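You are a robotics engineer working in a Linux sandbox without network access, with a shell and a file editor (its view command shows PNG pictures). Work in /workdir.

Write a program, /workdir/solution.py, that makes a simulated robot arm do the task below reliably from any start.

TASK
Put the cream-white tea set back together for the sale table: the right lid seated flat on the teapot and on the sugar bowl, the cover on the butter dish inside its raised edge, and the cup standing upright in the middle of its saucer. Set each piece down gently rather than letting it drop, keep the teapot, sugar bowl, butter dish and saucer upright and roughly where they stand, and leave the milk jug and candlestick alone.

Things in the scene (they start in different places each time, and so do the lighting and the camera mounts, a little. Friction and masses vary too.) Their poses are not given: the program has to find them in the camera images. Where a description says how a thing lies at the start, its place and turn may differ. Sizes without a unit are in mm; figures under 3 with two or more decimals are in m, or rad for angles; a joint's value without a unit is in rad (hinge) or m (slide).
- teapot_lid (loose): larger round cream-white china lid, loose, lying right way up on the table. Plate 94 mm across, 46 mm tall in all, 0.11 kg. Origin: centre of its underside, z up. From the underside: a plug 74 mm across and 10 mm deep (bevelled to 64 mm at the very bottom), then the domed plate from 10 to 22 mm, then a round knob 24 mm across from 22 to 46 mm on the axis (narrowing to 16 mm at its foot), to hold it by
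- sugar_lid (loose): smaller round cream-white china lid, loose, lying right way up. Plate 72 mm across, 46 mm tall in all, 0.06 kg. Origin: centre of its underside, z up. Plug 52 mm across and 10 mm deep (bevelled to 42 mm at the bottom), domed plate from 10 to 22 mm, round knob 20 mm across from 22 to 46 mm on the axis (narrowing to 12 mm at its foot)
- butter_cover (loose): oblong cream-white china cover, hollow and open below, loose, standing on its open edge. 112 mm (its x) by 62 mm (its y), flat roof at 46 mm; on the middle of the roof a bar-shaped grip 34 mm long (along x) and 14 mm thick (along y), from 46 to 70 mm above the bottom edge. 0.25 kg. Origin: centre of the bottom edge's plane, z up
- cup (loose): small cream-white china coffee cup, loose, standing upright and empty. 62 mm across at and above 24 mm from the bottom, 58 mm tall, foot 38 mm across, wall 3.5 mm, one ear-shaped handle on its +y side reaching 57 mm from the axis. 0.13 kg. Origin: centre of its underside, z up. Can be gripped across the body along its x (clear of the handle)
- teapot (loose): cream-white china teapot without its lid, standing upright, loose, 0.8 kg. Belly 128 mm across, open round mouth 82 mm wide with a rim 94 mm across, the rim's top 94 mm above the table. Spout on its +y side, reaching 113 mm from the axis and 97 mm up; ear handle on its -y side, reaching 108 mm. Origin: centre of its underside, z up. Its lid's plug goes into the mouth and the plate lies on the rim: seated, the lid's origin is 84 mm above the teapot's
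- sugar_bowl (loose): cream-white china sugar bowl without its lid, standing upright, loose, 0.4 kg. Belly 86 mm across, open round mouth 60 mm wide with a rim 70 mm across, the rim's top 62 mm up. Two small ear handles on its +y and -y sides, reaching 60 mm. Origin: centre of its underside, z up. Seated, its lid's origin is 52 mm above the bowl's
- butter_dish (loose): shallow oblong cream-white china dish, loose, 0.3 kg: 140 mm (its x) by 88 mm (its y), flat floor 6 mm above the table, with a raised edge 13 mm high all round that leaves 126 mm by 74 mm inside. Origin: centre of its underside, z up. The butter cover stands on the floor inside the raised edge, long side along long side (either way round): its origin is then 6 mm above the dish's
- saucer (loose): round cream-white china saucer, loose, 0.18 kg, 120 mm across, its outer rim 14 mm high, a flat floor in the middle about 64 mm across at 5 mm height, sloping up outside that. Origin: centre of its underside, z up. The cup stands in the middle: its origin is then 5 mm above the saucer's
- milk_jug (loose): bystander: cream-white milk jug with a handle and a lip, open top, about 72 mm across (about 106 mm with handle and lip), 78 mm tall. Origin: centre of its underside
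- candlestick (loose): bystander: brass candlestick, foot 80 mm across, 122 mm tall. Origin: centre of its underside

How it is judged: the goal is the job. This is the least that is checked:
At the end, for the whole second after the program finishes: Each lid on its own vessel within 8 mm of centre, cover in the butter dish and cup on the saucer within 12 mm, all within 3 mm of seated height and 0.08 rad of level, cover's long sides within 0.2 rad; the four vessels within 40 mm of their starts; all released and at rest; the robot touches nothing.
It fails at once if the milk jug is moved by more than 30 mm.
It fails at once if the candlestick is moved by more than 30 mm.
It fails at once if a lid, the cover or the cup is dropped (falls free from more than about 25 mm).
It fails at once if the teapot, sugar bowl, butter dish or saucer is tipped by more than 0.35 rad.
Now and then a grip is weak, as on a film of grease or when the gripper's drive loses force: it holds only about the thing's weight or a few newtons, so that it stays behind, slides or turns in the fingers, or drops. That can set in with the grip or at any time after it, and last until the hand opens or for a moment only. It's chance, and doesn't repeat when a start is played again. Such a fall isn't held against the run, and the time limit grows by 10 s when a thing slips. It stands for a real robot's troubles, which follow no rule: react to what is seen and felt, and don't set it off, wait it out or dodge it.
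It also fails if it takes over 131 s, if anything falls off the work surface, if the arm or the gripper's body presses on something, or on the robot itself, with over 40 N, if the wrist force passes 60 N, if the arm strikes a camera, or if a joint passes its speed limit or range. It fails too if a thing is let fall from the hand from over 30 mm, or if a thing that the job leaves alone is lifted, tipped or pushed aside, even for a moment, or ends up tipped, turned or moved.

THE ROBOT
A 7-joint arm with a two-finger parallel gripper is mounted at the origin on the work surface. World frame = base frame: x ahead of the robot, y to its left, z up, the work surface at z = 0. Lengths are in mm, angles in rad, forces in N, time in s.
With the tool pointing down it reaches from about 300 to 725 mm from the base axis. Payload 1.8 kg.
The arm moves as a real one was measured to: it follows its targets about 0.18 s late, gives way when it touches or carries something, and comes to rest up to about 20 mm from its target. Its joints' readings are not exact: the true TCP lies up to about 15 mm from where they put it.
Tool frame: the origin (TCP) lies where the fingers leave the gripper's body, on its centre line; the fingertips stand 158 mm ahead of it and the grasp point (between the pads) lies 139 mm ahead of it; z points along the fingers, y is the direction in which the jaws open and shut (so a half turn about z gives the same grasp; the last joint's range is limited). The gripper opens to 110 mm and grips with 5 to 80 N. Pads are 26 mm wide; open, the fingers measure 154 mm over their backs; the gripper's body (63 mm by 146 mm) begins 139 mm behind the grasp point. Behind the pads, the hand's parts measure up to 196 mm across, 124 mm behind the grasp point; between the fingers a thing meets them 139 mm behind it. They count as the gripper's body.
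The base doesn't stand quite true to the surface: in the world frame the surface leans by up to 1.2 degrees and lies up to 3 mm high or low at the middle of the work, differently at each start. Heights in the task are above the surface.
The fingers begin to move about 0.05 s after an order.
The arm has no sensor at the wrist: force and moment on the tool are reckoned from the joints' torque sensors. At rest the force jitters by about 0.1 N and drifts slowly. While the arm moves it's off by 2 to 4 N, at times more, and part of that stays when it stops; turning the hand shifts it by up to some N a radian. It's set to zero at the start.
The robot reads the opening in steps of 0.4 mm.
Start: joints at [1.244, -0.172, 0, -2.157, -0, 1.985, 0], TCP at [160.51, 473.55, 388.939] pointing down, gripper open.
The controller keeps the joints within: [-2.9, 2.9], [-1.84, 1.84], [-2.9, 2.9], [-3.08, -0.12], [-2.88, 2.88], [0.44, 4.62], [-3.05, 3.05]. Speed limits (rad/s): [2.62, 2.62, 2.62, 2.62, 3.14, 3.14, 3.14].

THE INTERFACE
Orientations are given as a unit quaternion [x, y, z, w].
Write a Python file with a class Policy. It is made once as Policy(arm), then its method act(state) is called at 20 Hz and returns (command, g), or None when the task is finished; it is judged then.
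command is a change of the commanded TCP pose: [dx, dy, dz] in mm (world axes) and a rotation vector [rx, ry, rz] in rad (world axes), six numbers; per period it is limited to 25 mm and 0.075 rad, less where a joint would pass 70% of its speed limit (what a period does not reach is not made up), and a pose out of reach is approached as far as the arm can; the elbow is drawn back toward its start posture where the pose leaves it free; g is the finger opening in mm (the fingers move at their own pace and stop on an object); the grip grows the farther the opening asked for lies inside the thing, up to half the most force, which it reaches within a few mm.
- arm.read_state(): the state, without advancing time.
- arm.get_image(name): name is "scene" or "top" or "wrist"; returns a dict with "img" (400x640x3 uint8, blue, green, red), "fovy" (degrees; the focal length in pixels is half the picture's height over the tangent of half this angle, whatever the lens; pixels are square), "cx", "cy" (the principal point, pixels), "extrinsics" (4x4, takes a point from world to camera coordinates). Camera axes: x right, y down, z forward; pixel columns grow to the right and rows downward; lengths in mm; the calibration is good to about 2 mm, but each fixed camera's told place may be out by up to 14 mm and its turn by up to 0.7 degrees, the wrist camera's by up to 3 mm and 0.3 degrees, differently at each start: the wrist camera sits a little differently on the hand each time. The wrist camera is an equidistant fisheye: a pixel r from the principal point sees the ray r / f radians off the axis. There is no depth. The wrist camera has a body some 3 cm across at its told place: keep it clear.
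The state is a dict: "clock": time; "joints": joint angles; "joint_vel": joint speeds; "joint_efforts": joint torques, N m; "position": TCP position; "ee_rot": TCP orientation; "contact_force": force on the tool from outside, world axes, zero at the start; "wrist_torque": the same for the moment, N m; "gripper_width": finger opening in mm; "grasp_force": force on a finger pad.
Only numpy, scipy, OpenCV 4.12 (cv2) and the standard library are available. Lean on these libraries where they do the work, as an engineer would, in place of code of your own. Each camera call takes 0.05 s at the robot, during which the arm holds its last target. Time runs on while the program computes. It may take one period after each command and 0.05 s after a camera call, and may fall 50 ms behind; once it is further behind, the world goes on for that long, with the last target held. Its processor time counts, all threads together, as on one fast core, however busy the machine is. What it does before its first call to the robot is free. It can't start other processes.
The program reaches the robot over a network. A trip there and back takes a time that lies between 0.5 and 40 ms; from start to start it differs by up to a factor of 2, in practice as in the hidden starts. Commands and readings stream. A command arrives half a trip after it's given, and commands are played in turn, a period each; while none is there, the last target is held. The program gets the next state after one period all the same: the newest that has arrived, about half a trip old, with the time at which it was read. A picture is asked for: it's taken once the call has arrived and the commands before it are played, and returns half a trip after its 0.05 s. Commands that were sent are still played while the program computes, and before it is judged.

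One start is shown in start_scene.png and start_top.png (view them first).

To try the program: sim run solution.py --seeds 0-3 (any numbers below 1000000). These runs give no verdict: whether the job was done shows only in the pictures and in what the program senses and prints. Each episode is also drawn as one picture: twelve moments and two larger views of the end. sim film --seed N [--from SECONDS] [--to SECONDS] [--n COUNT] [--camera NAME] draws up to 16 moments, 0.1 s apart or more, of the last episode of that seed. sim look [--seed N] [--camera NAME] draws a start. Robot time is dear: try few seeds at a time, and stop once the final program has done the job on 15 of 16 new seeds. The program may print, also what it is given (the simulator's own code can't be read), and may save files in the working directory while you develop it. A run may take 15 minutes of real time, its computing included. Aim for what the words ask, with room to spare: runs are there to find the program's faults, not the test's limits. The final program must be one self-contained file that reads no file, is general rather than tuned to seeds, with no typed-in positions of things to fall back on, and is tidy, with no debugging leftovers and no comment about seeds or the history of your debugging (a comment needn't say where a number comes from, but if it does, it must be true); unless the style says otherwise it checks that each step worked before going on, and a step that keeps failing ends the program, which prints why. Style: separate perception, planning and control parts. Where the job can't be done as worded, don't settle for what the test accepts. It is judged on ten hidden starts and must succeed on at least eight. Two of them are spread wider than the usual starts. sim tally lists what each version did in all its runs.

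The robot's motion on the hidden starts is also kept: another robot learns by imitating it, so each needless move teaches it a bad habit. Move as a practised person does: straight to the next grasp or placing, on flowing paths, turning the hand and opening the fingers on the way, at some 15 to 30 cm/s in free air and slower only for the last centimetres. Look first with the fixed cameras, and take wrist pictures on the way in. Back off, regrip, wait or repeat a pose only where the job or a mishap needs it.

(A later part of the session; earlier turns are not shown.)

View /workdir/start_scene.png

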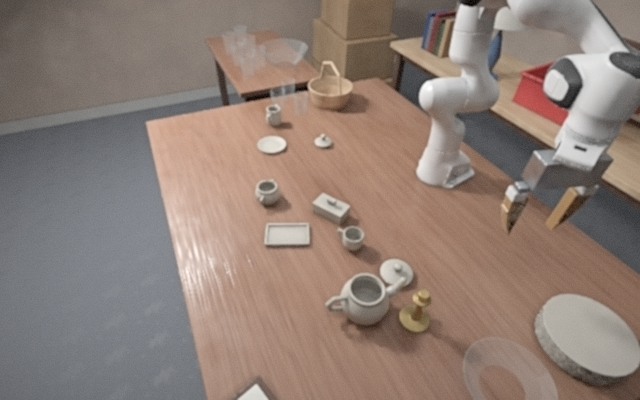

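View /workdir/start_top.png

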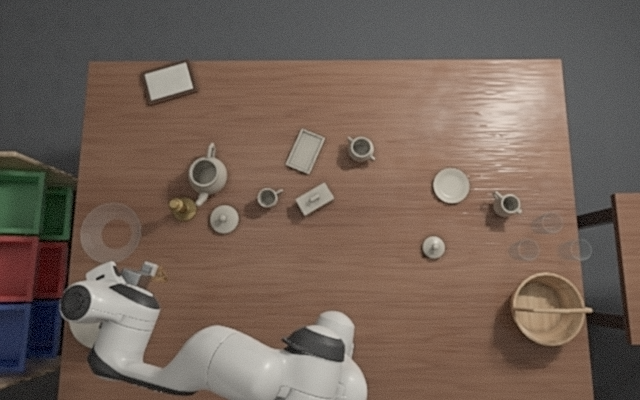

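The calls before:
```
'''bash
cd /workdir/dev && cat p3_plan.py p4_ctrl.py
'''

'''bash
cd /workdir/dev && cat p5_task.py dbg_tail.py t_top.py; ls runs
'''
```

```text
# ======================================================================================
# Planning
# ======================================================================================

SIDE_GAP, TOP_GAP = 15.0, 18.0      # room left beside and above things on the way
TOP_SPEED, TURN_RATE = 270.0, 1.1
ACCELERATION, BRAKING, CORNERING = 700.0, 260.0, 800.0
INNER_REACH, OUTER_REACH = 310.0, 700.0
WRIST_RANGE = 2.55                  # most turn of the hand from pointing its camera away from the base


def gaps(probes, spots, yaws, posts):
    """Level gaps [spot, probe, post] between cylinders carried by the hand and cylinders on the table."""
    centres = (spots[:, 0] + 1j * spots[:, 1])[:, None] + np.exp(1j * yaws)[:, None] * (probes[:, 0] + 1j * probes[:, 1])
    return np.abs(centres[..., None] - (posts[:, 0] + 1j * posts[:, 1])) - probes[:, 2, None] - posts[:, 2]


def hand_turns(world, job, placing):
    """The hand's possible turns for gripping or placing a piece, and what each costs."""
    pose = world.pose(job.vessel if placing else job.piece)
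    bearing = np.arctan2(pose[1], pose[0])
    shape = SHAPES[job.piece]
    if shape.oblong:
        skews = np.zeros(1)
    elif shape.ears and not placing:
        skews = np.linspace(-0.7, 0.7, 9)
    else:
        skews = np.linspace(0, np.pi, 16, endpoint=False)
    skews = np.tile(skews, 2)
    square = pose[3] if shape.oblong else pose[3] + np.pi / 2
    yaws = bearing + wrap(square + skews + np.repeat([0, np.pi], len(skews) // 2) - bearing)
    tips = pose[2] + job.tips + placing * job.seat
    probes, posts = finger_posts(job.opening), world.posts(without=(job.piece, job.vessel) if placing else (job.piece,))
    room = np.maximum(gaps(probes, np.tile(pose[:2], (len(yaws), 1)), yaws, posts),
                      tips + probes[:, 3, None] - posts[:, 3]).min((1, 2))
    costs = 0.02 * np.maximum(20 - room, 0) ** 2 + 0.1 * (yaws - bearing) ** 2
    costs += 1000 * np.maximum(np.abs(yaws - bearing) - WRIST_RANGE, 0)
    if shape.ears and not placing:
        costs += 2 * skews ** 2
    return pose[:2], yaws, costs


def choose_job(world, jobs, here):
    """The next job and the hand's turns for it, on the cheapest round through all that are left."""
    stops = {(job.piece, placing): hand_turns(world, job, placing) for job in jobs for placing in (False, True)}
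    best = None
    for order in itertools.permutations(jobs):
        chain = [(here[:2], here[3:], np.zeros(1))]
        chain += [stops[job.piece, placing] for job in order for placing in (False, True)]
        to_go, choices = np.zeros(len(chain[-1][1])), []
        for leg in range(len(chain) - 2, -1, -1):
            (start, start_yaws, _), (end, end_yaws, end_costs) = chain[leg], chain[leg + 1]
            distance = np.linalg.norm(end - start)
            swing = np.abs(end_yaws - start_yaws[:, None])
            cost = np.maximum(distance / 220, swing / 0.7) + 0.4 * swing + end_costs + to_go
            if leg % 2:     # carrying: the camera should not trail, or the hand hides the vessel
                heading = np.arctan2(*(end - start)[::-1])
                cost = cost + 5 * np.maximum(0.6 - np.cos(end_yaws - heading), 0) ** 2
            to_go = cost.min(1)
            choices.insert(0, cost.argmin(1))
        if best is None or to_go[0] < best[0]:
            grip = choices[0][0]
            best = (to_go[0], order[0], chain[1][1][grip], chain[2][1][choices[1][grip]])
    return best[1:]


class Path:
    """Poses of the hand (x, y, z, yaw) in time, as fast as the limits on speed and cornering allow."""

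    def __init__(self, poses, creep=0.0, creep_length=0.0):
        lengths = np.linalg.norm(np.diff(poses, axis=0) * (1, 1, 1, 10), axis=1)
        along = np.r_[0, np.cumsum(lengths + 1e-6)]
        at = np.linspace(0, along[-1], max(int(along[-1] / 2), 5))
        step = at[1]
        self.poses = ndimage.gaussian_filter1d(np.column_stack([np.interp(at, along, axis) for axis in poses.T]),
                                               1.0, axis=0, mode="nearest")
        self.poses[[0, -1]] = poses[[0, -1]]
        slope = np.gradient(self.poses, step, axis=0)
        bend = np.linalg.norm(np.gradient(slope, step, axis=0) * (1, 1, 1, 200), axis=1)
        self.left = at[-1] - at
        speed = np.minimum.reduce([
            np.full(len(at), TOP_SPEED),
            TURN_RATE / (np.abs(slope[:, 3]) + 1e-9),
            np.sqrt(CORNERING / (bend + 1e-9)),
            np.sqrt(creep ** 2 + 2 * BRAKING * np.maximum(self.left - creep_length, 0))])
        speed[0] = 0
        reach = 2 * ACCELERATION * at
        speed = np.sqrt(np.minimum(np.minimum.accumulate(speed ** 2 - reach) + reach,
                                   np.minimum.accumulate((speed ** 2 + reach)[::-1])[::-1] - reach).clip(0))
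        self.times = np.r_[0, np.cumsum(2 * step / (speed[1:] + speed[:-1]))]
        self.duration = self.times[-1]

    def at(self, time):
        return np.array([np.interp(time, self.times, axis) for axis in self.poses.T])

    def remaining(self, time):
        return np.interp(time, self.times, self.left)

    def time_with(self, left):
        return np.interp(-left, -self.left, self.times)

    def remaining_from(self, point):
        return self.left[np.linalg.norm(self.poses[:, :3] - point, axis=1).argmin()]


def arch(start, goal, probes, posts, rise, drop, rounding=None):
    """Poses along the shortest low arch that leaves and arrives vertically and clears all the posts.

    probes are the cylinders that the hand carries; rise and drop are the least straight lengths at the ends.
    """
    basis = BPoly(np.eye(6)[:, None], [0, 1])(np.linspace(0, 1, 61))
    progress = basis @ (0, 0, 0.15, 0.85, 1, 1)
    chord = (goal - start)[:2]
    span = np.linalg.norm(chord)
    yaws = start[3] + (goal - start)[3] * smoothstep(progress / 0.95)
    if rounding is None:
        rounding = np.clip(0.15 * span, 8, 40)
    options = np.array(list(itertools.product(*[(0, 20, 45, 90)] * 2, *[(0, 10, 20, 35, 55, 85, 130)] * 2)), float)
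    best_cost, best = np.inf, None
    for sway in (0, -0.1, 0.1, -0.2, 0.2) if span > 200 else (0,):
        spots = start[:2] + np.outer(progress, chord) + np.outer(np.sin(np.pi * progress), sway * chord[::-1] * (1, -1))
        radii = np.linalg.norm(spots, axis=1)
        near = posts[np.linalg.norm(spots[::3, None] - posts[:, :2], axis=2).min(0) < 170]
        gap = gaps(probes, spots, yaws, near)
        wanted = np.clip(np.minimum(gap[0], gap[-1]) - 2, 4, SIDE_GAP)
        floor = np.where(gap < wanted, near[:, 3] + TOP_GAP - probes[:, 3, None], 0).max((1, 2), initial=0)
        lift_off, touch_down = max(start[2] + rise, floor[0]), max(goal[2] + drop, floor[-1])
        first, last = lift_off + options[:, 0], touch_down + options[:, 1]
        up, down = options[:, 2] + (rounding if rise else 0), options[:, 3] + rounding
        heights = np.c_[first, first + 0.6 * up, first + up, last + down, last + 0.6 * down, last] @ basis.T
        lengths = np.hypot(np.diff(heights), np.linalg.norm(np.diff(spots, axis=0), axis=1)).sum(1)
        costs = (lengths + first + last + 0.5 * heights.mean(1) + 100 * (floor - heights).clip(0).max(1)
                 + 10 * max(min(INNER_REACH, radii[0], radii[-1]) - radii.min(), 0)
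                 + 10 * max(radii.max() - max(OUTER_REACH, radii[0], radii[-1]), 0))
        if costs.min() < best_cost:
            best_cost, best = costs.min(), np.c_[spots, heights[costs.argmin()], yaws]
    return np.vstack([start, best, goal])


# ======================================================================================
# Control
# ======================================================================================

PERIOD = 0.05
PICTURE_TIME = 0.066
LINKS = [(0, 333, 0), (0, 0, -1), (0, 316, 1), (82.5, 0, 1), (-82.5, 384, -1), (0, 0, 1), (88, 0, 1)]  # a, d, twist
FLANGE, FLANGE_TO_TIPS = 107.0, 83.5 + FINGER_LENGTH

# A model of how the arm follows its targets, in SI units: a delay, springs and dampers at the
# joints and at the flange, dry friction, and masses at the elbow, the wrist and the hand.
DELAY = 0.115
JOINT_STIFFNESS = np.diag([21, 16, 26, 13, 18, 13, 5.0])
JOINT_DAMPING = np.diag([3.1, 4.6, 3.8, 3.8, 2.3, 1.5, 0.8])
FLANGE_STIFFNESS = np.diag([675, 675, 675, 54, 54, 54.0])
FLANGE_DAMPING = np.diag([81, 81, 81, 8.2, 8.2, 8.2])
JOINT_FRICTION = np.array([0.45, 1.5, 0.5, 0.9, 0.5, 0.55, 0.55])
MASSES = (8.1, 2.3, 7.1)

FIRM, SOFT_DOWN, SOFT = np.zeros(6, bool), np.arange(6) == 2, np.ones(6, bool)


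def arm_model(joints):
    """The fingertips' Jacobian and the joint-space stiffness, damping and inertia."""
    frame, axes, origins = np.eye(4), np.zeros((7, 3)), np.zeros((7, 3))
    for i, ((a, d, twist), angle) in enumerate(zip(LINKS, joints)):
        c, s, ct = np.cos(angle), np.sin(angle), 1 - abs(twist)
        frame = frame @ [[c, -s, 0, a], [s * ct, c * ct, -twist, -d * twist],
                         [s * twist, c * twist, ct, d * ct], [0, 0, 0, 1]]
        axes[i], origins[i] = frame[:3, 2], frame[:3, 3]

    def jacobian(point, moved_by=7):
        return np.c_[np.cross(axes, point - origins) / 1000, axes].T * (np.arange(7) < moved_by)

    flange, tips, hand = (jacobian(origins[6] + (FLANGE + ahead) * axes[6]) for ahead in (0, FLANGE_TO_TIPS, 40))
    inertia = sum(mass * j[:3].T @ j[:3]
                  for mass, j in zip(MASSES, (jacobian(origins[3], 3), jacobian(origins[4], 4), hand)))
    return (tips, JOINT_STIFFNESS + flange.T @ FLANGE_STIFFNESS @ flange,
            JOINT_DAMPING + flange.T @ FLANGE_DAMPING @ flange, inertia)


class Servo:
    """Makes the fingertips follow a reference (x, y, z, yaw) with the hand pointing down.

    The reference is smoothed, and the target runs ahead of it by what the arm's springs must
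    stretch to move it so. What error remains, from sag, load or the model, is fed back.
    """

    UNITS = np.array([1000, 1000, 1000, 1, 1, 1.0])
    SMOOTHING = 0.06                # time constant of each of the reference's three filter stages
    GAIN = np.array([0.35, 0.35, 0.35, 0.1, 0.1, 0.1])
    INTEGRAL_GAIN = np.array([2.5, 2.5, 2.5, 1.0, 1.0, 1.5])
    MOST_TRIM = np.array([25, 25, 25, 0.05, 0.05, 0.06])
    FRICTION_SPEED = 0.02

    def __init__(self, state):
        self.state, self.hand, self.clock = state, hand_pose(state), state["clock"]
        self.position, self.rotation = np.array(state["position"]), Rotation.from_quat(state["ee_rot"])
        self.trim, self.feedback, self.error = np.zeros(6), np.zeros(6), np.zeros(6)
        self.yielding = FIRM        # axes on which the feedback is held, so that contact can guide the hand
        self.speed = 0.0
        self.lead = 0.0             # extra time that the next target has to last
        self.rest_at(np.r_[self.hand[:3, 3], np.arctan2(self.hand[1, 0], self.hand[0, 0])])

    def rest_at(self, pose):
        self.reference = pose
        self.stages = np.tile(pose, (3, 1))
        self.history = deque([np.r_[self.clock, pose]], maxlen=10)

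    def sense(self, state):
        elapsed = state["clock"] - self.clock
        hand = hand_pose(state)
        if elapsed > 0:
            self.speed = np.linalg.norm(hand[:3, 3] - self.hand[:3, 3]) / elapsed
        self.state, self.hand, self.clock = state, hand, state["clock"]
        times, *axes = np.array(self.history).T
        expected = np.array([np.interp(self.clock - DELAY, times, axis) for axis in axes])
        self.error = np.r_[expected[:3] - self.hand[:3, 3],
                           Rotation.from_matrix(turn(expected[3]) @ self.hand[:3, :3].T).as_rotvec()]
        self.trim += self.INTEGRAL_GAIN * self.error * min(elapsed, 0.1) * ~self.yielding
        self.trim = np.clip(self.trim, -self.MOST_TRIM, self.MOST_TRIM)
        self.feedback = np.where(self.yielding, self.feedback, self.trim + self.GAIN * self.error)

    def smooth(self, reference):
        """Advance the filter to now; gives the smoothed pose, its speed and its acceleration."""
        elapsed = min(self.clock - self.history[-1][0], 0.2)
        for part in np.linspace(0.1, 1, 10):
            inputs = np.vstack([self.reference + part * (reference - self.reference), self.stages[:2]])
            self.stages += (inputs - self.stages) * elapsed / 10 / self.SMOOTHING
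        self.reference = reference
        first, second, pose = self.stages
        self.history.append(np.r_[self.clock, pose])
        return pose, (second - pose) / self.SMOOTHING, (first - 2 * second + pose) / self.SMOOTHING ** 2

    def stretch(self, speed, acceleration):
        tips, stiffness, damping, inertia = arm_model(self.state["joints"])
        to_joints = np.linalg.pinv(tips)[:, [0, 1, 2, 5]] / self.UNITS[[0, 1, 2, 5]]
        joint_speeds = to_joints @ speed
        torques = (inertia @ to_joints @ acceleration + damping @ joint_speeds
                   + JOINT_FRICTION * np.tanh(joint_speeds / self.FRICTION_SPEED))
        return self.UNITS * (tips @ np.linalg.solve(stiffness, torques))

    def step(self, reference):
        """The change of the commanded tool pose that follows a new reference."""
        pose, speed, acceleration = self.smooth(reference)
        pose, self.lead = pose + speed * self.lead / 2, 0.0
        offset = self.feedback + self.stretch(speed, acceleration)
        rotation = Rotation.from_rotvec(offset[3:]) * Rotation.from_matrix(turn(pose[3]) @ TOOL_FROM_HAND[:3, :3])
        position = pose[:3] + offset[:3] - rotation.apply(TOOL_FROM_HAND[:3, 3])
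        shift, twist = position - self.position, (rotation * self.rotation.inv()).as_rotvec()
        shift *= 24.5 / max(np.linalg.norm(shift), 24.5)
        twist *= 0.074 / max(np.linalg.norm(twist), 0.074)
        self.position, self.rotation = self.position + shift, Rotation.from_rotvec(twist) * self.rotation
        return np.r_[shift, twist]
```

```text
# ======================================================================================
# The task
# ======================================================================================

FIRM_GRIP = 30.0        # N on a pad; a sound grip reads 40


class Setback(Exception):
    """A step did not work and may be tried again."""


class WeakGrip(Setback):
    """The grip has given way before the piece left its place."""


class Lost(Setback):
    """The piece has to be found again, somewhere near a point."""

    def __init__(self, reason, near):
        super().__init__(reason)
        self.near = near.copy()


class Policy:
    ATTEMPTS = 5        # for each piece
    OVERRUN = 20.0      # how far below the expected seat the hand goes on feeling for it

    def __init__(self, arm):
        self.arm = arm
        self.servo = self.world = None
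        self.mount = None           # the wrist camera's pose in the hand frame
        self.opening = 110.0        # the fingers' target
        self.held = None            # the job whose piece is in the fingers
        self.grip = None            # that piece's pose in the hand frame
        self.grip_width, self.grip_measured = 0.0, False
        self.lifted_from = None     # where the hand took hold of it
        self.clearing = 0.0         # how far the hand has to rise before it may move sideways
        self.script = self.run()

    def act(self, state):
        if self.servo is None:
            self.servo = Servo(state)
        self.servo.sense(state)
        try:
            reference = next(self.script)
        except StopIteration:
            print("The tea set is together.")
            return None
        except Failure as failure:
            print(f"Giving up: {failure}.")
            return None
        return self.servo.step(reference), float(self.opening)

    def run(self):
        """The whole job. Like the steps below, it yields the hand's reference pose for each period."""
        self.mount = np.linalg.inv(self.servo.hand) @ View(self.arm.get_image("wrist"), fisheye=True).pose
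        self.world = World(survey(View(self.arm.get_image("top"))))
        yield self.servo.reference
        jobs, attempts = list(JOBS), Counter()
        while jobs:
            job, grip_yaw, place_yaw = choose_job(self.world, jobs, self.servo.reference)
            attempts[job.piece] += 1
            if (yield from self.attempt(job, grip_yaw, place_yaw)):
                jobs.remove(job)
            elif attempts[job.piece] == self.ATTEMPTS:
                raise Failure(f"the {job.piece} is not in place after {self.ATTEMPTS} attempts")
        end = self.servo.reference
        yield from self.follow(Path(np.array([end, end + (0, 0, self.clearing + 30, 0)])))
        yield from self.wait(0.2)

    def attempt(self, job, grip_yaw, place_yaw):
        """Try to put one piece in its place; tells whether it is there."""
        try:
            yield from self.pick(job, grip_yaw)
            yield from self.carry(job, place_yaw)
            yield from self.release(job)
        except Lost as lost:
            print(f"{self.servo.clock:.1f} s: {lost}")
            yield from self.recover(job, lost.near)
        except Setback as setback:
            print(f"{self.servo.clock:.1f} s: {setback}")
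        return self.in_place(job)

    def in_place(self, job):
        world = self.world
        if job.piece not in world.sightings:
            return False
        piece = world.sightings[job.piece]
        vessel = world.pose(job.vessel, piece.camera[:3, 3])
        offset = piece.pose - vessel - (0, 0, job.seat, 0)
        if job.piece != 'x' and np.hypot(*offset[:2]) < 30: print("   after", offset.round(2))
        square = not SHAPES[job.piece].oblong or abs(wrap(offset[3], np.pi)) < 0.13
        return np.hypot(*offset[:2]) < job.play and offset[2] < 5 and square

    # ---- looking ---------------------------------------------------------------------

    def look(self):
        """A wrist picture with the fingers masked, and the hand's pose when it was taken."""
        view = View(self.arm.get_image("wrist"), fisheye=True, speed=self.servo.speed)
        self.servo.sense(self.arm.read_state())
        hand = view.pose @ np.linalg.inv(self.mount)
        for side in (-1, 1):
            view.hide(transform(hand, finger_corners(self.servo.state["gripper_width"], side)), 3)
        return view, hand

    def camera_at(self, hand_goal):
        hand = np.eye(4)
        hand[:3, :3], hand[:3, 3] = turn(hand_goal[3]), hand_goal[:3]
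        return hand @ self.mount

    def aim(self, name, offset, yaw):
        """The hand's goal, given in relation to a thing, allowing for how that will seem from there."""
        camera = self.camera_at(np.r_[self.world.pose(name)[:3] + offset, yaw])
        return np.r_[self.world.pose(name, camera[:3, 3])[:3] + offset, yaw]

    def sure_of(self, name, goal):
        """Whether a thing has been seen well, and from near enough, to go to a goal at it."""
        return np.trace(self.world.covariance(name, self.camera_at(goal))[:2, :2]) < 2 * 4.0 ** 2

    # ---- moving ----------------------------------------------------------------------

    def wait(self, duration):
        end = self.servo.clock + duration
        while self.servo.clock < end:
            yield self.servo.reference

    def follow(self, path, watch=lambda: None):
        start = self.servo.clock - PERIOD
        time = 0.0
        while time < path.duration:
            time = self.servo.clock - start
            yield path.at(time)
            watch()

    def approach(self, path, goal, pictures, see, gate, tolerance, sure, watch):
        """Follow a path whose end tracks goal(), and tell whether the hand went through to the end.

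        see(view, hand) gets a wrist picture as the way left falls below each length in pictures. The
        last stretch, of length gate, is entered only when sure() and within tolerance of the goal's
        line. watch(left) runs each period and ends the move by returning True.
        """
        servo = self.servo
        pictures = [left for left in pictures[:-1] if left < path.left[0] - 25] + pictures[-1:]
        time, clock, waited = 0.0, servo.clock - PERIOD, 0.0
        gate_time, through, spare_pictures = path.time_with(gate), False, 2
        shift = np.zeros(4)
        while time < path.duration + 0.8:
            elapsed, clock = min(servo.clock - clock, 0.15), servo.clock
            time += elapsed
            wanted = goal() - path.poses[-1]
            shift += (wanted - shift) * (1 - np.exp(-elapsed / 0.08))
            if time > gate_time and not through:
                miss = np.linalg.norm((wanted - shift + np.r_[servo.error[:3], 0])[:2])
                through = not pictures and sure() and (miss < tolerance or waited > 1.5)
                if not through:
                    time, waited = gate_time, waited + elapsed
                if not pictures and not sure():
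                    if not spare_pictures:
                        return False
                    pictures, spare_pictures = [np.inf], spare_pictures - 1
            share = smoothstep((path.left[0] - path.remaining(time)) / (0.5 * (path.left[0] - gate) + 1))
            left = path.remaining_from(servo.hand[:3, 3] - share * shift[:3])
            picture_due = bool(pictures) and (left < pictures[0] or waited > 0.3)
            servo.lead = PICTURE_TIME * picture_due
            yield path.at(time) + share * shift
            if watch(left):
                break
            if picture_due:
                pictures = [later for later in pictures[1:] if later < left - 20 or later == pictures[-1]]
                see(*self.look())
        return True

    def move_fingers(self, opening, speed):
        count = int(np.ceil(abs(opening - self.opening) / (speed * PERIOD)))
        for self.opening in np.linspace(self.opening, opening, count + 1)[1:]:
            yield self.servo.reference

    def probes(self, job):
        """Cylinders (x, y, radius, bottom) that enclose the fingers and the piece they hold."""
        posts = np.array(SHAPES[job.piece].posts, float)
        bottoms = place(posts[:, :3] * (1, 1, 0), self.grip)
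        return np.vstack([finger_posts(job.width), np.c_[bottoms[:, :2], posts[:, 2], bottoms[:, 2]]])

    # ---- gripping --------------------------------------------------------------------

    def pick(self, job, yaw):
        world, servo, shape = self.world, self.servo, SHAPES[job.piece]
        planned_turn, start = world.pose(job.piece)[3], servo.reference
        depth = shape.height - job.tips     # how far the fingertips go down past the piece's top
        free_height = start[2] + self.clearing - 5

        def turned():
            return wrap(world.pose(job.piece)[3] - planned_turn, np.pi)

        def goal():
            return self.aim(job.piece, job.tips * UP, yaw + shape.oblong * turned())

        def see(view, _):
            world.observe(job.piece, view)
            world.observe(job.vessel, view)
            if shape.ears and abs(turned()) > 0.35:
                raise Setback(f"the handle of the {job.piece} points another way than thought")

        def watch(left):
            if servo.hand[2, 3] > free_height or not self.clearing:
                self.clearing = 0.0
                self.opening = job.opening
            return servo.hand[2, 3] < goal()[2] + 6 and left < 10

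        if np.linalg.norm((goal() - start) * (1, 1, 1, 40)) > 10:       # else the fingers are around it already
            probes = np.vstack([finger_posts(job.opening), finger_posts(min(self.opening, 86))])
            path = Path(arch(start, goal(), probes, world.posts(), self.clearing, depth + 14))
            arrived = yield from self.approach(path, goal, [280, 170, 105, depth + 42], see, depth + 6, 5.0,
                                               lambda: self.sure_of(job.piece, goal()), watch)
            if not arrived:
                raise Lost(f"the {job.piece} is not where it was expected", goal())
        self.clearing = depth + 8
        servo.reference = goal()
        yield from self.close_on(job)

    def close_on(self, job):
        world, servo = self.world, self.servo
        yield from self.move_fingers(job.width + 8, 80)
        servo.yielding = SOFT
        yield from self.move_fingers(job.width - 14, 90)
        for _ in range(10):
            if servo.state["grasp_force"] > FIRM_GRIP:
                break
            yield servo.reference
        servo.yielding = FIRM
        self.grip_width = servo.state["gripper_width"]
        if not -10 < self.grip_width - job.width < 4:
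            raise Lost(f"the fingers closed to {self.grip_width:.0f} mm on the {job.piece}", servo.hand[:3, 3])
        seen = world.pose(job.piece, (servo.hand @ self.mount)[:3, 3])
        self.held, self.grip = job, transform_pose(np.linalg.inv(servo.hand), seen)
        self.grip[1], self.grip_measured = 0, False
        if SHAPES[job.piece].oblong:
            self.grip[3] -= wrap(self.grip[3], np.pi)

    def check_hold(self):
        just_lifting = np.linalg.norm(self.servo.hand[:3, 3] - self.lifted_from) < 8 and self.servo.yielding is FIRM
        if just_lifting and self.servo.state["grasp_force"] < FIRM_GRIP:
            raise WeakGrip(f"the grip on the {self.held.piece} is weak")
        if self.servo.state["grasp_force"] < 1 and self.servo.state["gripper_width"] < self.grip_width - 1:
            raise Lost(f"the {self.held.piece} slipped out of the fingers", self.servo.hand[:3, 3])

    def measure_grip(self, view, hand):
        """Find the held piece in a wrist picture, also if it has slid, and mask it there."""
        shape, in_hand = SHAPES[self.held.piece], view.in_frame(hand)
        if self.grip_measured:
            best = fit_pose(in_hand, shape, self.grip, variances(0.3, 0.2, 0.5, 0.005), (2,))
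        else:
            best = fit_pose(in_hand, shape, self.grip, variances(3, 3, 2.5, 0.05), (7, 3, 2))
        for slide in ((0, 0, -5, 0), (0, 0, -15, 0), (-8, 0, -5, 0), (8, 0, -5, 0)) if best.agreement < 0.65 else ():
            fit = fit_pose(in_hand, shape, self.grip + slide, variances(4, 1, 4, 0.03), (6, 2))
            if fit.agreement > best.agreement + 0.15 and fit.pose[2] > 5 - shape.height:
                best = fit
        if best.good:
            self.grip, self.grip_measured = best.pose, True
        view.hide(transform(hand, place(shape.body, self.grip)))

    def recover(self, job, near):
        """Open the hand, look down on the place where a piece got away, and find it again."""
        servo, world = self.servo, self.world
        self.held, servo.yielding = None, FIRM
        world.doubt(job.vessel)
        yield from self.move_fingers(job.opening, 300)
        for height, reach in ((115, 110), (210, 240)):
            start = servo.reference
            spot = near[:2] - 15 * turn(start[3])[:2, 0]
            posts = world.posts(without=(job.piece,))
            tallest = posts[np.linalg.norm(posts[:, :2] - spot, axis=1) < posts[:, 2] + 85, 3].max(initial=0)
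            lookout = np.r_[spot, max(world.table_height(near) + height, tallest + 45, start[2]), start[3]]
            rise = np.clip(world.table_height(near) + 95 - start[2], 0, lookout[2] - start[2])
            yield from self.follow(Path(arch(start, lookout, finger_posts(job.opening), posts, rise, 0, 0)))
            self.opening, self.clearing = 100.0, 0.0
            yield from self.wait(0.3)
            view, _ = self.look()
            world.observe(job.vessel, view)
            if world.refind(job, view, near, reach):
                return
        raise Failure(f"the {job.piece} has fallen over or is out of sight")

    # ---- placing ---------------------------------------------------------------------

    def carry(self, job, yaw):
        """Carry the held piece to its vessel and lower it until it rests in its seat."""
        self.lifted_from = self.servo.hand[:3, 3].copy()
        try:
            yield from self.seat(job, yaw)
        except WeakGrip as weak:
            print(f"{self.servo.clock:.1f} s: {weak}")
            self.servo.rest_at(np.r_[self.servo.hand[:3, 3], self.servo.history[0][4]])
            self.servo.reference = np.r_[self.lifted_from, self.servo.reference[3]]
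            yield from self.wait(0.6)
            self.servo.yielding = SOFT

    def seat(self, job, yaw):
        for retry in range(3):
            if retry or np.linalg.norm((self.world.pose(job.vessel) - self.servo.reference)[:2]) < 60:
                yield from self.uncover(job)
            trouble = yield from self.lower(job, yaw)
            if not trouble:
                return
            print(f"{self.servo.clock:.1f} s: {trouble}")
            self.world.doubt(job.vessel)
        if self.servo.yielding is FIRM:
            raise Failure(trouble)

    def uncover(self, job):
        """Lift the piece back and away from its vessel, so that the camera sees that again."""
        start = self.servo.reference
        self.servo.yielding = FIRM
        spot = self.world.pose(job.vessel)[:3] - 100 * turn(start[3])[:, 0]
        goal = np.r_[spot + (job.seat + job.sink + 50 - self.grip[2]) * UP, start[3]]
        poses = arch(start, goal, self.probes(job), self.world.posts(without=(job.piece,)), 15, 0, 0)
        yield from self.follow(Path(poses), self.check_hold)
        yield from self.wait(0.15)
        self.clearing = 0.0
        self.see_vessel(*self.look())

    def see_vessel(self, view, hand):
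        self.measure_grip(view, hand)
        self.world.observe(self.held.vessel, view)

    def lower(self, job, yaw):
        """Returns None once the piece rests in its seat, or else what went wrong."""
        world, servo = self.world, self.servo
        pushes, lag_at_entry, touched = deque(maxlen=9), 0.0, False

        def seated():
            square = wrap(world.pose(job.vessel)[3] - self.grip[3] - yaw, np.pi) * SHAPES[job.piece].oblong
            return self.aim(job.vessel, job.seat * UP - turn(yaw + square) @ self.grip[:3], yaw + square)

        def goal():
            return seated() - (0, 0, self.OVERRUN, 0)

        def watch(left):
            nonlocal lag_at_entry, touched
            self.check_hold()
            pushes.append(servo.state["contact_force"][2])
            if left > entry + 22:
                return False
            if servo.yielding is FIRM and servo.hand[2, 3] < seated()[2] + job.sink:
                servo.yielding, lag_at_entry = SOFT_DOWN, servo.error[2]
            pressing = min(pushes[-1], pushes[-2]) - np.median(list(pushes)[:-3])
            behind = lag_at_entry - servo.error[2]
            touched = (pressing > 3.0 and behind > 0.5) or pressing > 5 or servo.error[2] < -9
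            return touched

        entry = self.OVERRUN + job.sink
        poses = arch(servo.reference, goal(), self.probes(job), world.posts(without=(job.piece,)),
                     14 * bool(self.clearing), entry + 20)
        self.clearing = 0.0
        arrived = yield from self.approach(Path(poses, 35, entry), goal, [entry + left for left in (230, 140, 85, 48)],
                                           self.see_vessel, entry + 4, 2.5, lambda: self.sure_of(job.vessel, seated()), watch)
        if not arrived:
            return f"the {job.vessel} can't be seen well enough"
        miss = servo.hand[:3, 3] - seated()[:3]
        print(job.piece, "touched", touched, "miss", miss.round(1), "grip", self.grip.round(2), "skew", world.skew.round(3), servo.clock)
        servo.yielding = SOFT
        servo.rest_at(np.r_[servo.hand[:3, 3] - 2 * UP, servo.reference[3]])
        if not touched:
            return f"the {job.piece} found no seat"
        if miss[2] > 2 + job.sink / 2:
            return f"the {job.piece} stopped {miss[2]:.0f} mm above its seat"
        return None

    def release(self, job):
        """Let go, and see where the piece stands."""
        world, servo = self.world, self.servo
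        yield from self.move_fingers(job.width + 4, 110)
        yield from self.move_fingers(job.opening, 200)
        yield servo.reference
        self.held, self.clearing = None, SHAPES[job.piece].height + self.grip[2] + 8
        view, hand = self.look()
        servo.rest_at(np.r_[servo.hand[:3, 3], servo.reference[3]])
        servo.yielding = FIRM
        for spread in (1.5, 4):
            world.moved(job.piece, transform_pose(hand, self.grip), variances(1, 1, 1.3, 0.015) * spread ** 2, view.pose)
            if world.observe(job.piece, view):
                return
        raise Lost(f"the {job.piece} does not stand where it was let go", hand[:3, 3])


import pickle as _pk, time as _tm
_Base = Policy
_fit0 = fit_pose
_FITS = []
_SKIP = open('/workdir/dev/drop.txt').read().strip() != '{}'
_DROP = eval(open('/workdir/dev/drop.txt').read())
def fit_pose(view, shape, prior, covariance, reaches, fine=True, start=None):
    f = _fit0(view, shape, prior, covariance, reaches, fine, start)
    if fine and view.fisheye:
        n = [k for k, v in SHAPES.items() if v is shape][0]
        _FITS.append(dict(name=n, k=_Arm.count - 1, prior=np.array(prior), pose=f.pose, seen=f.seen, agr=f.agreement, sd=np.sqrt(np.diag(f.covariance)), px=view.edges(shape, f.pose)[1], cam=view.pose[:3, 3]))
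    return f
class _Arm:
    count = 0
    def __init__(s, arm): s.arm, s.shots, s.t, s.w = arm, [], 0, 0
    def get_image(s, n):
        d = s.arm.get_image(n); s.shots.append(dict(d, name=n, t=s.t, w=s.w)); _Arm.count = len(s.shots); return d
    def read_state(s): return s.arm.read_state()
class Policy(_Base):
    def __init__(s, arm):
        _FITS.clear(); super().__init__(_Arm(arm)); s.log = []
    def attempt(s, *a):
        try: return (yield from super().attempt(*a))
        except Failure as f:
            if s.held or not _SKIP: raise
            print('   SKIP', f); return True
    def act(s, st):
        s.arm.t, s.arm.w = st['clock'], st['gripper_width']
        try: r = super().act(st)
        except Exception:
            import traceback; print(traceback.format_exc()); r = None
        v = s.servo
        if _DROP and r is not None and s.held and s.held.piece in _DROP and np.linalg.norm(v.hand[:2, 3] - s.lifted_from[:2] if s.lifted_from is not None else 0) > _DROP[s.held.piece] and st['grasp_force'] > 30:
            s.drop = (s.held.piece, 3); del _DROP[s.held.piece]; print('   FORCED DROP', st['clock'], v.hand[:3, 3].round(), round(v.speed))
        if r is not None and getattr(s, 'drop', (0, 0))[1] > 0:
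            s.drop = (s.drop[0], s.drop[1] - 1); r = (r[0], st['gripper_width'] + 9)
        if s.held and st['grasp_force'] < 33 and s.log[-1]['st']['grasp_force'] >= 33 and s.opening < s.held.width - 10: print('   WEAK at %.2f' % st['clock'], s.held.piece, v.hand[:3, 3].round())
        s.log.append(dict(st=st, cmd=None if r is None else r[0], ref=v.reference.copy(), hand=hand_pose(st), err=v.error.copy(), trim=v.trim.copy(), g=s.opening, y=int(v.yielding.any()), held=s.held.piece if s.held else None))
        if r is None or st['clock'] > 128:
            _pk.dump(dict(log=s.log, shots=s.arm.shots, fits=_FITS), open('/workdir/dev/runs/r%d.pkl' % _tm.time_ns(), 'wb')); return None
        return r
import pickle,time,sys,glob
from per import *
import per
np.set_printoptions(precision=2,suppress=True,linewidth=200)
ims=[]
orig=per.linear_sum_assignment
def lsa(s,maximize):
    a,b=orig(s,maximize=True);tot=s[a,b].sum();m=[]
    for i,j in zip(a,b):
        t=s.copy();t[i,j]=-9;c,d=orig(t,maximize=True);m.append(tot-t[c,d].sum())
    o=np.argsort(b);print(len(s),s[a,b][o],'margin',np.array(m)[o],end=' ');return a,b
per.linear_sum_assignment=lsa
for f in sorted(glob.glob('data/s*.pkl')):
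    d=pickle.load(open(f,'rb'));v=View(d['top']);t=time.time();print(f[5:-4],end=' ')
    try:L=survey(v)
    except Failure as e: print(e);L={}
    print(round(time.time()-t,2))
    im=cv2.resize(d['top']['img'],None,fx=2,fy=2,interpolation=cv2.INTER_CUBIC)
    for n,p in L.items():
        _,px,_=v.outline(SHAPES[n],p);cv2.polylines(im,[(px*2+.5).round().astype(np.int32)],1,(0,255,0))
        cv2.putText(im,n[:3]+n[-3:],tuple((px.max(0)*2).astype(int).tolist()),0,.4,(255,255,0))
        for e in SHAPES[n].ears: cv2.circle(im,tuple((v.project(place(np.array(e,float),p))*2+.5).round().astype(int).tolist()),1,(0,0,255),-1)
    ims.append(im[200:560,240:1080])
for k in range(len(ims)//8): cv2.imwrite(f'top{k}.png',np.vstack([np.hstack(ims[k*8+r*2:k*8+r*2+2]) for r in range(4)]))
s1.pkl
s14.pkl
s2.pkl
s21.pkl
s24.pkl
s25.pkl
s26.pkl
s27.pkl
s28.pkl
s29.pkl
s3.pkl
s30.pkl
s31.pkl
s32.pkl
s33.pkl
s34.pkl
s35.pkl
s36.pkl
s37.pkl
s38.pkl
s39.pkl
s8.pkl
s9.pkl
s9001.pkl
s9024.pkl
s9026.pkl
s9027.pkl
s9028.pkl
s9029.pkl
```

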